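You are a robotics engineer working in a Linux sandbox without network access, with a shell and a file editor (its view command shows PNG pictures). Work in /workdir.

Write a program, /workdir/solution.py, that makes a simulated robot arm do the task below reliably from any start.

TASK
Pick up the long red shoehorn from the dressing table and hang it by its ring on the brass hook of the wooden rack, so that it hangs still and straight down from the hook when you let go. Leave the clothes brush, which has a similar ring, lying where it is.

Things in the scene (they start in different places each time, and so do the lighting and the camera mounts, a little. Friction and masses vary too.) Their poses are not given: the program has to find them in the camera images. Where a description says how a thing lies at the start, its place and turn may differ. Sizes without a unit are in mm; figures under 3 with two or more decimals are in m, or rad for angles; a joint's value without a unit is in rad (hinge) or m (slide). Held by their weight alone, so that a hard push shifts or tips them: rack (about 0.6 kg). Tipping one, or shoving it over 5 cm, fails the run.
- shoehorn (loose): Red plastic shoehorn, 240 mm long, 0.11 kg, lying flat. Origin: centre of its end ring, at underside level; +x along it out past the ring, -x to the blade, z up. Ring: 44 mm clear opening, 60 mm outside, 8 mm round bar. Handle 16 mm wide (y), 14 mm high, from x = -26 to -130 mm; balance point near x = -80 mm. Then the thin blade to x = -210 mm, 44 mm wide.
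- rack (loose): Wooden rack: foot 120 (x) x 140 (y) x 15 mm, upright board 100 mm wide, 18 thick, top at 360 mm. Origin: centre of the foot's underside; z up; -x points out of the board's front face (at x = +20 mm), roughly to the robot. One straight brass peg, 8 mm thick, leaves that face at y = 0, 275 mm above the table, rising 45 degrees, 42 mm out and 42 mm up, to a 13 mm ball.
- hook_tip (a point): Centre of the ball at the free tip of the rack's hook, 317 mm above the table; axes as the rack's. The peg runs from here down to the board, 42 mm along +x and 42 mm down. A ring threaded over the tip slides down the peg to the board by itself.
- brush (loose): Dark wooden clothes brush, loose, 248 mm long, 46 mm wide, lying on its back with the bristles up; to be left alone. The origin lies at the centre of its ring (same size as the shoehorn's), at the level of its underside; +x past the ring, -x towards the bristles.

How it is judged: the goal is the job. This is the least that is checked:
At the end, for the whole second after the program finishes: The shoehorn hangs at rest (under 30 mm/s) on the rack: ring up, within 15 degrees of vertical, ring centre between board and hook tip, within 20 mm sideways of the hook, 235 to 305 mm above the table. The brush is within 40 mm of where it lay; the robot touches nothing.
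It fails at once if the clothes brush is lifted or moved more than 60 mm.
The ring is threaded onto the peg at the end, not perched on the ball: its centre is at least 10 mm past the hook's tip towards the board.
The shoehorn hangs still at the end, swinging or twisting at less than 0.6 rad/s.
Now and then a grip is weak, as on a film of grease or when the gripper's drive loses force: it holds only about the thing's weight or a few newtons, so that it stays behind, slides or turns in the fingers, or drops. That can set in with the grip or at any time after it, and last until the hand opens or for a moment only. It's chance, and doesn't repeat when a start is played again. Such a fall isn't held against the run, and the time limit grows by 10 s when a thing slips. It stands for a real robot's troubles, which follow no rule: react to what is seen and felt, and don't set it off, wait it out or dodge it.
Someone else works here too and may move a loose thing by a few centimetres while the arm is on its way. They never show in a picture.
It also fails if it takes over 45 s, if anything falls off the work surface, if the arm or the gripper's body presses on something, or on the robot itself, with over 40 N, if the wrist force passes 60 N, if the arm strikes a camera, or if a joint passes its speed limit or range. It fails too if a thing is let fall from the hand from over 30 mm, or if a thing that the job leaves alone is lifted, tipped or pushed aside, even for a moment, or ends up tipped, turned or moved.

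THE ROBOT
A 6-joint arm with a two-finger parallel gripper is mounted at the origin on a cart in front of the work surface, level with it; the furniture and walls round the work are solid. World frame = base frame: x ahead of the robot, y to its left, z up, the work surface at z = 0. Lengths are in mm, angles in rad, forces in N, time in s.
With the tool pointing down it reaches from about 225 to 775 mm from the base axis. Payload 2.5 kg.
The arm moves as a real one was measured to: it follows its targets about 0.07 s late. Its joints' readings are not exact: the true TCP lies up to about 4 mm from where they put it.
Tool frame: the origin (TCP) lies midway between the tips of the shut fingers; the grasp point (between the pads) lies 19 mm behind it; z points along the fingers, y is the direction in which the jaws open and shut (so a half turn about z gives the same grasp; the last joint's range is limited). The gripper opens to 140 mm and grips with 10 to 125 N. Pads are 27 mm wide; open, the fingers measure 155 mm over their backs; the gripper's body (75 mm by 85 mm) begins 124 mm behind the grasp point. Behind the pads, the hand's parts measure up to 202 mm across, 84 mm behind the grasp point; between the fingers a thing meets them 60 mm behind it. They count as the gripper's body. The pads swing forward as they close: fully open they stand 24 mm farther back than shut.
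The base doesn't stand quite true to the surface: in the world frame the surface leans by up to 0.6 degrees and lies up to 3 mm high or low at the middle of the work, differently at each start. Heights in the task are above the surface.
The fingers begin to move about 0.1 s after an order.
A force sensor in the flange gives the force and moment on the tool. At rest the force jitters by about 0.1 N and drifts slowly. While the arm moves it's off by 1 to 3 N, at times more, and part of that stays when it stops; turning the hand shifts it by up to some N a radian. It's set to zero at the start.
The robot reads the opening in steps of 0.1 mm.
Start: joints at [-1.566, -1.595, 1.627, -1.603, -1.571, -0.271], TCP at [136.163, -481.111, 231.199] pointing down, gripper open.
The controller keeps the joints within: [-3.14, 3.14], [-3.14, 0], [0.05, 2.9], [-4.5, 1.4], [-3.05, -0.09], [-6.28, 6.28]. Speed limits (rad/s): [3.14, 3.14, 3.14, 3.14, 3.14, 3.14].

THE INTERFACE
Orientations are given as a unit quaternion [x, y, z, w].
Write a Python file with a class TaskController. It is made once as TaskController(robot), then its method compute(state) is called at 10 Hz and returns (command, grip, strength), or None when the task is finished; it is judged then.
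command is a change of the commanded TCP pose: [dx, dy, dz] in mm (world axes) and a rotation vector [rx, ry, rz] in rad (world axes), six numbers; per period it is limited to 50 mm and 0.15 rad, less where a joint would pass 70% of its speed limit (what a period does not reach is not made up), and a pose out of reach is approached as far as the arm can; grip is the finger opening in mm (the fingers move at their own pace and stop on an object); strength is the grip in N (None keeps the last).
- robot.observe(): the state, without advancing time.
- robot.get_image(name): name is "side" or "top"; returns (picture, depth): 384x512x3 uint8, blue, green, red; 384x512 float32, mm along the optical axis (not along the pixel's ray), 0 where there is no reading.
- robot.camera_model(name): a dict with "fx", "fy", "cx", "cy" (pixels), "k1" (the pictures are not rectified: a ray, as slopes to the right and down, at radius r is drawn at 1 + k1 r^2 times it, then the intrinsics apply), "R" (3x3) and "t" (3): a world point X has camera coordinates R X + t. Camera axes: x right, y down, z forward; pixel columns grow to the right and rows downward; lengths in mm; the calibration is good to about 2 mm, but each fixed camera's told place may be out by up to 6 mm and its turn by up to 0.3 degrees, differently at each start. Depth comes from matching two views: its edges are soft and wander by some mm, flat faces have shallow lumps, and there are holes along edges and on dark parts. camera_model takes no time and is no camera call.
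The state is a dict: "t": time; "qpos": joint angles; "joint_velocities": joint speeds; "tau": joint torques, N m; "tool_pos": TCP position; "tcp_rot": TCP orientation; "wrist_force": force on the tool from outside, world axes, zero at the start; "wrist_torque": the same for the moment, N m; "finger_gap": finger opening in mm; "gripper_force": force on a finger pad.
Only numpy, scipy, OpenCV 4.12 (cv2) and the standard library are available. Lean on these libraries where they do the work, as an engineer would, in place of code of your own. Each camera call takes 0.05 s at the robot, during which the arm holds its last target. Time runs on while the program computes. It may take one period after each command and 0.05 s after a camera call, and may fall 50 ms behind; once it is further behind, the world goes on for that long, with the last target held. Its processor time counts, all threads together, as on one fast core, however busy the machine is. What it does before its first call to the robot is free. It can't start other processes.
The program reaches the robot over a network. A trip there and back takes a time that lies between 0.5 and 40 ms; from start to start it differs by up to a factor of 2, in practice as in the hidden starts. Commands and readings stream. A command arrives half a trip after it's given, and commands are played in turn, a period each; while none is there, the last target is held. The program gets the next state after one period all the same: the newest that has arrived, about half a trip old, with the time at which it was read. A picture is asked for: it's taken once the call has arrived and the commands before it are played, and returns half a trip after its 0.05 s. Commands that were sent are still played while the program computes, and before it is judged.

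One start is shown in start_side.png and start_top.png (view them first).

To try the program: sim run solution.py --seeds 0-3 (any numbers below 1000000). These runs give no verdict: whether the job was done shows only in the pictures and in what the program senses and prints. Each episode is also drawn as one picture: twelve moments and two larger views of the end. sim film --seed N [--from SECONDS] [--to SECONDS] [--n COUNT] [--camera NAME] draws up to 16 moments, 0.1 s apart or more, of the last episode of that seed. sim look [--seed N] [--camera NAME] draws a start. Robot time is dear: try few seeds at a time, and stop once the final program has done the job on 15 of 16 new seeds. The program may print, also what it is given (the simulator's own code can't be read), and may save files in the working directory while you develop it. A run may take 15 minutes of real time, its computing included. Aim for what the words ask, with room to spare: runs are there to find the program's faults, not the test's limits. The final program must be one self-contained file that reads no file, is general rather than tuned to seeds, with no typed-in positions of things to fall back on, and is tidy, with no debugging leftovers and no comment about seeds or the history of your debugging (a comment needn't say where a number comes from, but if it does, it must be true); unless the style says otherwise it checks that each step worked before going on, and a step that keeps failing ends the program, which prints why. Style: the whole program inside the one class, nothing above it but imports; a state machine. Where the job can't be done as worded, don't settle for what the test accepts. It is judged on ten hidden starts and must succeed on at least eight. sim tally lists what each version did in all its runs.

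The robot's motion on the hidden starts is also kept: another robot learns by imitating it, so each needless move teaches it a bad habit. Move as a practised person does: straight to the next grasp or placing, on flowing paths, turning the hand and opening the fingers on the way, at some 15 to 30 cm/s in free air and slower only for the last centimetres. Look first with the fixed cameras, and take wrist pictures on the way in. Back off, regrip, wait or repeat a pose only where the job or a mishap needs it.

View /workdir/start_side.png

View /workdir/start_top.png

```bash
cd /workdir; ls -la; sim --help; sim run --help; nproc; python3 -V
```

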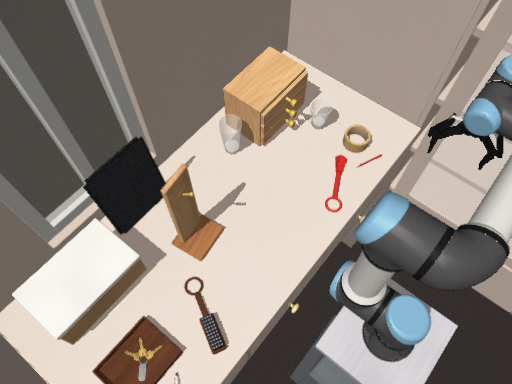

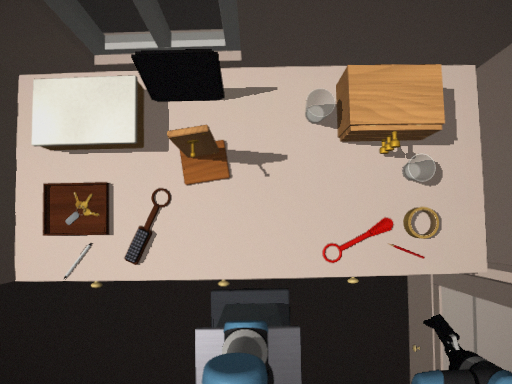

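```text
total 580
drwxr-xr-x  3 agent agent   4096 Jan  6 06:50 .
drwxr-xr-x 23 root  root    4096 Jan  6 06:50 ..
drwxr-xr-x  2 agent agent   4096 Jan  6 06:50 pics
-rw-r--r--  1 agent agent 291556 Jan  1  1970 start_side.png
-rw-r--r--  1 agent agent 286705 Jan  1  1970 start_top.png
usage: sim [-h] {run,look,film,tally} ...

positional arguments:
  {run,look,film,tally}

options:
  -h, --help            show this help message and exit
usage: sim run [-h] [--seeds SEEDS] [--film] program

positional arguments:
  program

options:
  -h, --help     show this help message and exit
  --seeds SEEDS
  --film
4
Python 3.13.15
```

```bash
cd /workdir; sim look --help; sim film --help; mkdir -p d; cat > dump.py <<'E'
import numpy as np, pickle, time, os
class TaskController:
    def __init__(s, robot):
        s.r=robot
    def compute(s, st):
        d={'st':st}
        for n in ('top','side'):
            d[n]=[s.r.get_image(n) for _ in range(2)]
            d[n+'_m']=s.r.camera_model(n)
        k=len(os.listdir('/workdir/d'))
        pickle.dump(d,open('/workdir/d/%02d.pkl'%k,'wb'))
        if k==0: print(st, d['top_m'], d['side_m'], dir(s.r))
        return None
E
time sim run dump.py --seeds 0-7; ls d pics
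```

```text
usage: sim look [-h] [--seed SEED] [--camera CAMERA]

options:
  -h, --help       show this help message and exit
  --seed SEED
  --camera CAMERA
usage: sim film [-h] [--seed SEED] [--from START] [--to STOP] [--n N]
                [--camera CAMERA]

options:
  -h, --help       show this help message and exit
  --seed SEED
  --from START
  --to STOP
  --n N
  --camera CAMERA
seed 0: ran (1.55 s)
  peaks (forces smoothed over 0.04 s; joint_speed as a share of its limit): {'wrist_N': 0.02, 'joint_speed': 0.0}
  printed:
    {'t': 0.0, 'qpos': array([-1.5663  , -1.5945  ,  1.627212, -1.6035  , -1.5708  , -0.27132 ]), 'joint_velocities': array([ 0.00083876, -0.0009024 , -0.00382918, -0.00056378, -0.00311104,
           -0.00018187]), 'tau': array([-4.64150169e-02, -2.21154467e+01, -2.37213869e+01, -2.70168286e+00,
           -1.10381537e-02,  1.82309308e-02]), 'tool_pos': array([ 136.16332002, -481.10693347,  231.19295962]), 'tcp_rot': array([ 7.97600307e-01, -6.03186331e-01, -3.98608895e-06, -2.19501302e-06]), 'wrist_force': array([0., 0., 0.]), 'wrist_torque': array([-4.15078871e-05, -5.84029232e-04,  3.53285356e-04]), 'gripper_force': 0.0, 'finger_gap': 139.986} {'fx': 494.0856079233179, 'fy': 494.0856079233179, 'cx': 250.1255954458782, 'cy': 188.15446008627862, 'k1': -0.09565046597461074, 'R': array([[ 0.00268415, -0.99998845, -0.00398635],
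           [-0.99775704, -0.00241149, -0.06689599],
           [ 0.0668856 ,  0.00415697, -0.99775199]]), 't': array([  -8.30428185,  563.37281072, 1475.32685561])} {'fx': 443.4013164285966, 'fy': 443.4013164285966, 'cx': 255.4158139554788, 'cy': 193.8796372703973, 'k1': 0.03377153121109308, 'R': array([[-0.79453931, -0.60712611, -0.01025526],
           [-0.52695409,  0.69781404, -0.48515456],
           [ 0.30170627, -0.38007032, -0.87436827]]), 't': array([ 401.07751946,  400.4695375 , 1320.09289539])} ['MotionError', '__class__', '__delattr__', '__dict__', '__dir__', '__doc__', '__eq__', '__format__', '__ge__', '__getattribute__', '__getstate__', '__gt__', '__hash__', '__init__', '__init_subclass__', '__le__', '__lt__', '__module__', '__ne__', '__new__', '__reduce__', '__reduce_ex__', '__repr__', '__setattr__', '__sizeof__', '__str__', '__subclasshook__', '__weakref__', 'camera_model', 'get_image', 'observe']
seed 1: ran (1.57 s)
  peaks (forces smoothed over 0.04 s; joint_speed as a share of its limit): {'wrist_N': 0.03, 'joint_speed': 0.0}
seed 2: ran (1.57 s)
  peaks (forces smoothed over 0.04 s; joint_speed as a share of its limit): {'wrist_N': 0.05, 'joint_speed': 0.0}
seed 3: ran (1.57 s)
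  peaks (forces smoothed over 0.04 s; joint_speed as a share of its limit): {'wrist_N': 0.03, 'joint_speed': 0.0}
seed 4: ran (1.57 s)
  peaks (forces smoothed over 0.04 s; joint_speed as a share of its limit): {'wrist_N': 0.02, 'joint_speed': 0.0}
seed 5: ran (1.57 s)
  peaks (forces smoothed over 0.04 s; joint_speed as a share of its limit): {'wrist_N': 0.02, 'joint_speed': 0.0}
seed 6: ran (1.55 s)
  peaks (forces smoothed over 0.04 s; joint_speed as a share of its limit): {'wrist_N': 0.01, 'joint_speed': 0.0}
seed 7: ran (1.54 s)
  peaks (forces smoothed over 0.04 s; joint_speed as a share of its limit): {'wrist_N': 0.03, 'joint_speed': 0.0}
8 run
d:
00.pkl
01.pkl
02.pkl
03.pkl
04.pkl
05.pkl
06.pkl
07.pkl

pics:

real	0m16.652s
user	0m0.029s
sys	0m0.000s
```

```bash
cd /workdir; cat > v.py <<'E'
import pickle,numpy as np,cv2
D=[pickle.load(open('d/%02d.pkl'%k,'rb')) for k in range(8)]
for n in('top','side'):
    ims=[d[n][0][0] for d in D]
    cv2.imwrite(n+'s.png',np.vstack([np.hstack(ims[i:i+3]) for i in (0,3)]+[np.hstack(ims[6:]+[ims[0]*0])]))
    for d in D:
        m=d[n+'_m'];print(n,(-m['R'].T@m['t']).round(),m['R'][2].round(2),m['fx'],m['k1'])
E
python3 v.py; ls -R . | head -40; python3 -c "import matplotlib"
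```

View /workdir/tops.png

View /workdir/sides.png

```text
top [ 463.  -13. 1510.] [ 0.07  0.   -1.  ] 494.0856079233179 -0.09565046597461074
top [ 449.  -28. 1523.] [ 0.06  0.01 -1.  ] 494.0856079233179 -0.09565046597461074
top [ 447.  -34. 1530.] [ 0.07  0.01 -1.  ] 494.0856079233179 -0.09565046597461074
top [ 475.  -15. 1503.] [ 0.03 -0.01 -1.  ] 494.0856079233179 -0.09565046597461074
top [ 474.  -15. 1502.] [ 0.06 -0.01 -1.  ] 494.0856079233179 -0.09565046597461074
top [ 458.  -38. 1533.] [ 0.05  0.01 -1.  ] 494.0856079233179 -0.09565046597461074
top [ 440.  -30. 1528.] [ 0.08  0.   -1.  ] 494.0856079233179 -0.09565046597461074
top [ 457.  -19. 1500.] [ 0.05 -0.02 -1.  ] 494.0856079233179 -0.09565046597461074
side [ 131.  466. 1353.] [ 0.3  -0.38 -0.87] 443.4013164285966 0.03377153121109308
side [ 117.  467. 1357.] [ 0.32 -0.36 -0.88] 443.4013164285966 0.03377153121109308
side [ 151.  464. 1368.] [ 0.31 -0.36 -0.88] 443.4013164285966 0.03377153121109308
side [ 160.  479. 1373.] [ 0.27 -0.39 -0.88] 443.4013164285966 0.03377153121109308
side [ 146.  482. 1375.] [ 0.3  -0.39 -0.87] 443.4013164285966 0.03377153121109308
side [ 144.  466. 1378.] [ 0.3  -0.35 -0.89] 443.4013164285966 0.03377153121109308
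side [ 160.  456. 1360.] [ 0.29 -0.35 -0.89] 443.4013164285966 0.03377153121109308
side [ 127.  443. 1345.] [ 0.31 -0.36 -0.88] 443.4013164285966 0.03377153121109308
.:
d
dump.py
pics
sides.png
start_side.png
start_top.png
tops.png
v.py

./d:
00.pkl
01.pkl
02.pkl
03.pkl
04.pkl
05.pkl
06.pkl
07.pkl

./pics:
Traceback (most recent call last):
  File "<string>", line 1, in <module>
    import matplotlib
ModuleNotFoundError: No module named 'matplotlib'
```

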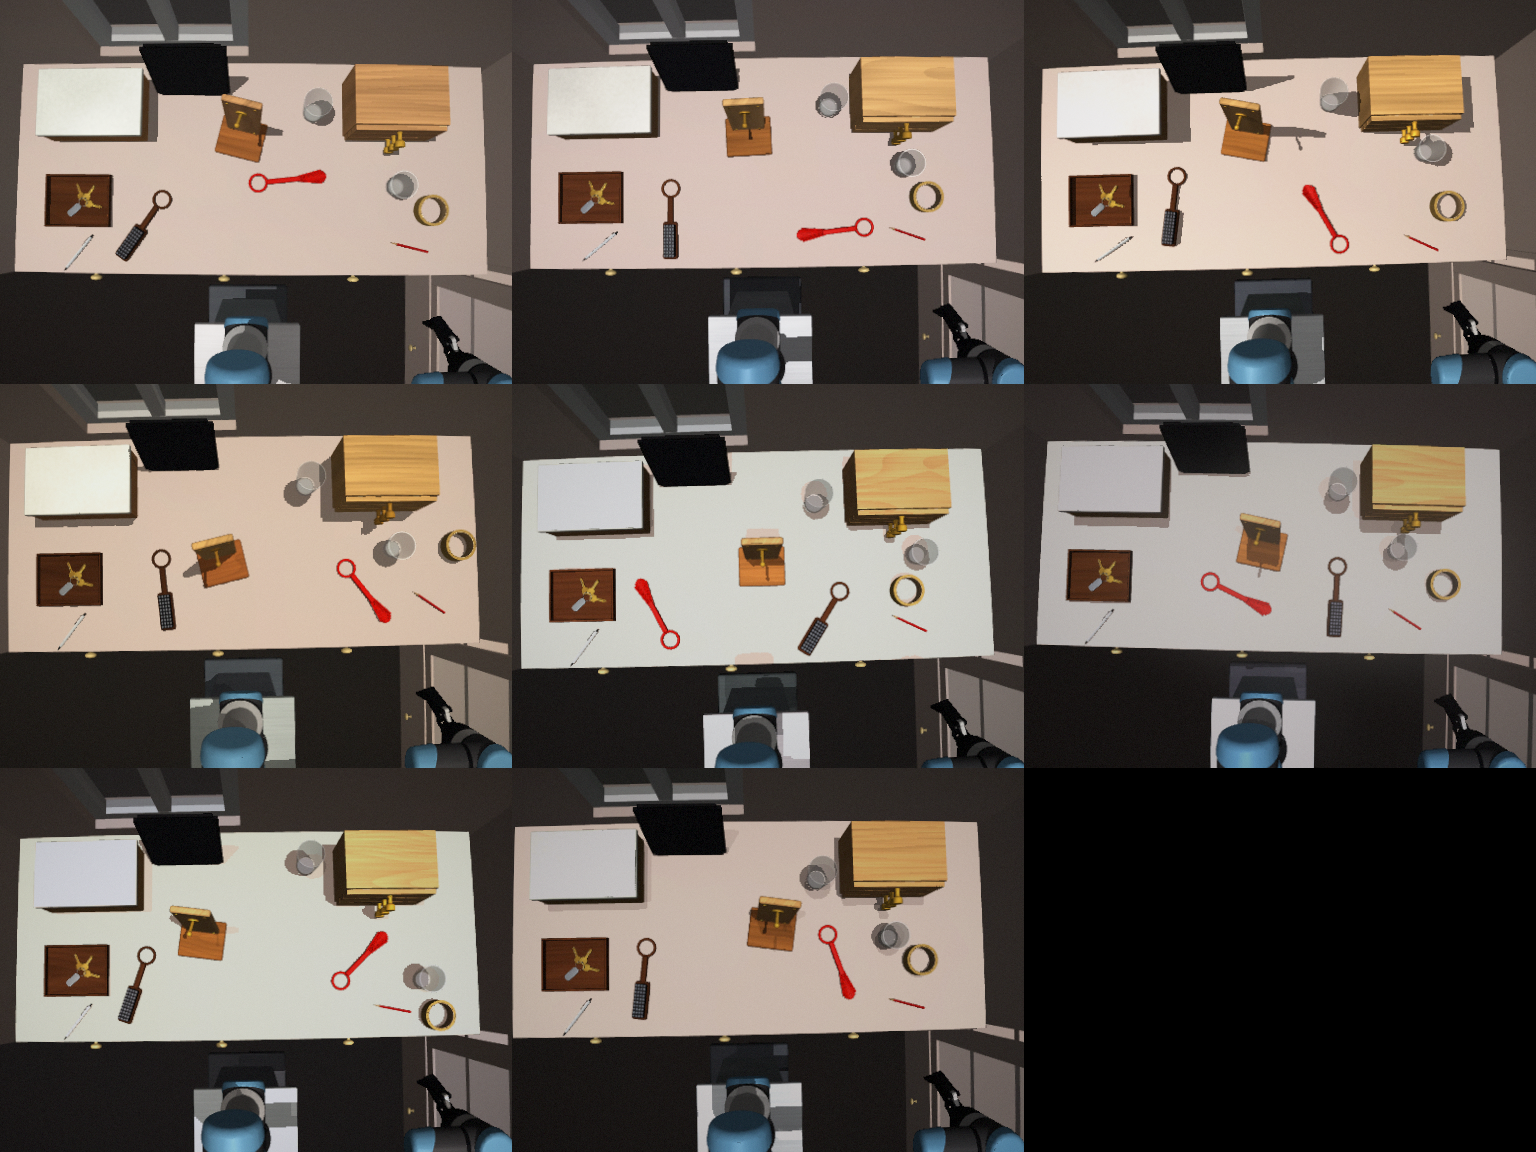

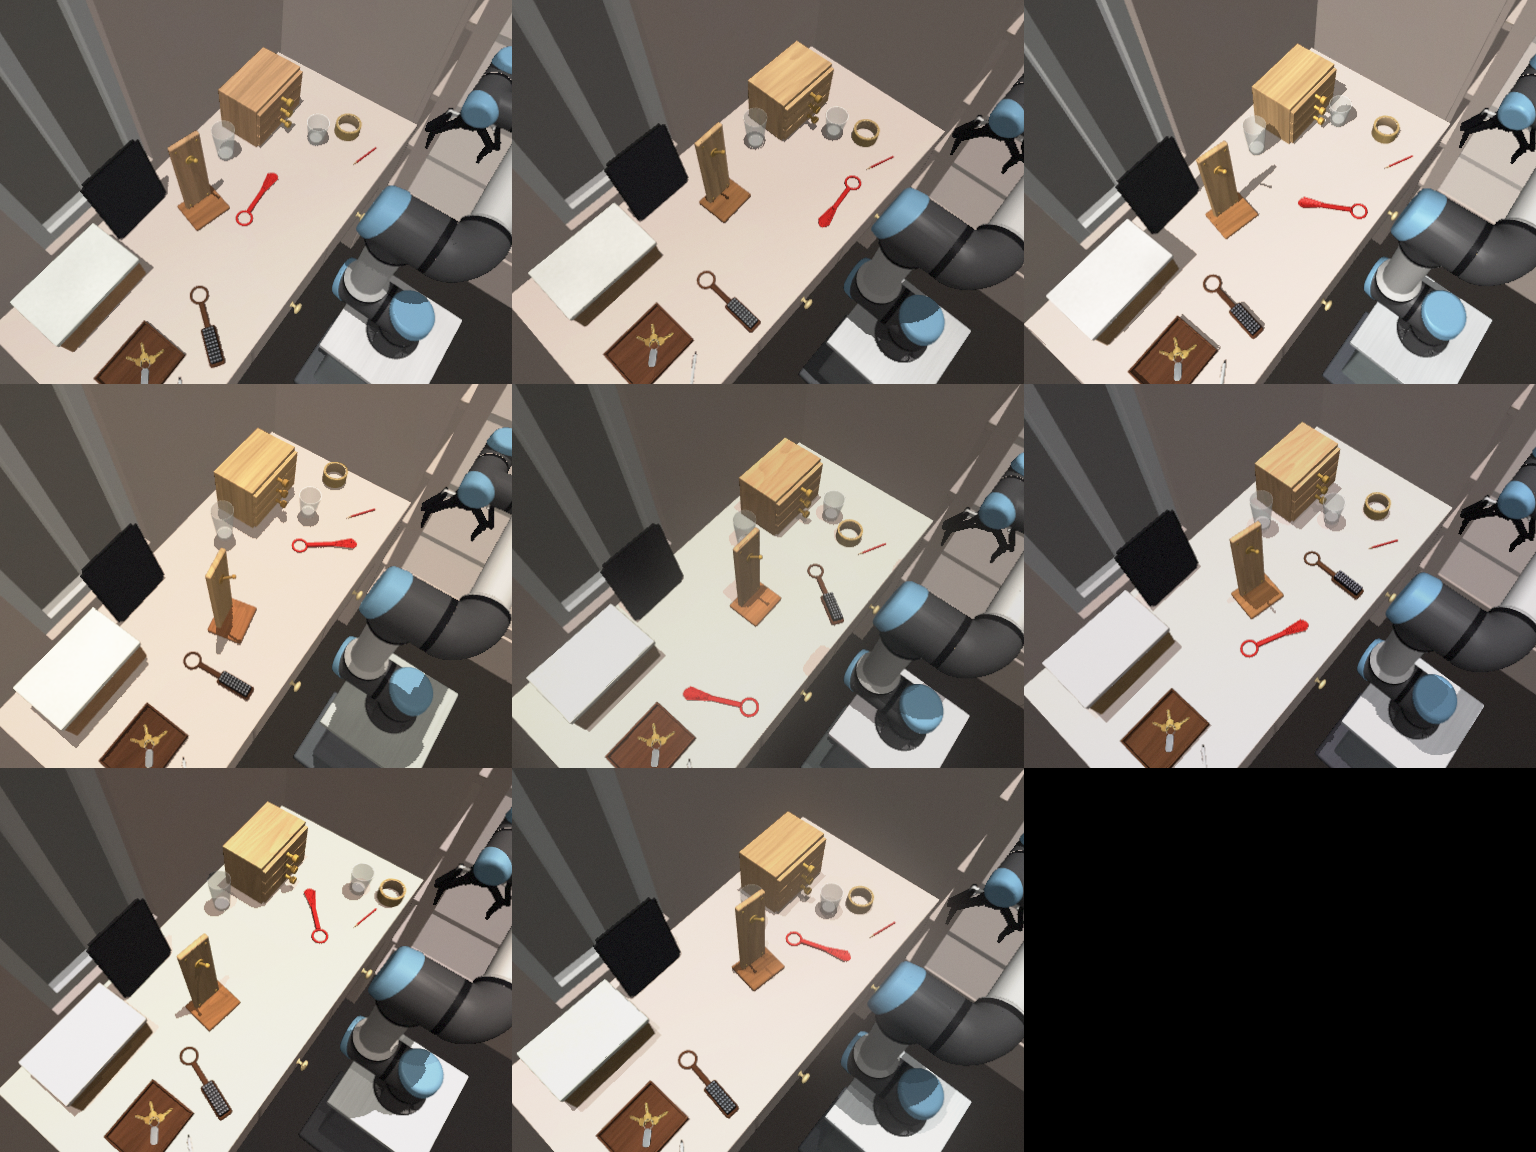

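```bash
cd /workdir; cat > c.py <<'E'
import pickle,numpy as np,cv2,glob
D=[pickle.load(open(f,'rb')) for f in sorted(glob.glob('d/*.pkl'))]
def cloud(m,dep):
    u,v=np.meshgrid(np.arange(512.),np.arange(384.))
    K=np.array([[m['fx'],0,m['cx']],[0,m['fy'],m['cy']],[0,0,1]])
    p=cv2.undistortPoints(np.stack([u,v],-1).reshape(-1,1,2),K,np.array([m['k1'],0,0,0])).reshape(384,512,2)
    c=np.dstack([p,np.ones((384,512))])*dep[...,None]
    return (c-m['t'])@m['R']
E
cat > v.py <<'E'
from c import *
rows=[]
for k,ct,cs in((0,(270,145),(220,185)),(4,(215,195),(230,220)),(7,(285,175),(275,175))):
    d=D[k];r=[]
    for n,c in(('top',ct),('side',cs)):
        im,dep=d[n][0];P=cloud(d[n+'_m'],dep)
        z=P[...,2]; h=cv2.applyColorMap(np.clip(np.where(z<30,(z+10)*3,120+z/3),0,255).astype('uint8'),cv2.COLORMAP_TURBO);h[dep==0]=0
        for a in(im,h): r.append(cv2.resize(a[c[1]-65:c[1]+65,c[0]-65:c[0]+65],None,fx=3.6,fy=3.6,interpolation=0))
        print(k,n,np.std((d[n][1][1]-dep)[(dep>0)&(d[n][1][1]>0)][30000:60000]), np.median(abs(d[n][1][1]-dep)))
    rows.append(np.hstack(r))
cv2.imwrite('o.png',np.vstack(rows))
E
python3 v.py
```

View /workdir/o.png

```text
0 top 6.5383306 4.472473
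0 side 6.277007 3.505066
4 top 6.5562425 4.451294
4 side 6.6900234 3.59375
7 top 5.972633 4.4208984
7 side 6.6422997 3.4802856
```

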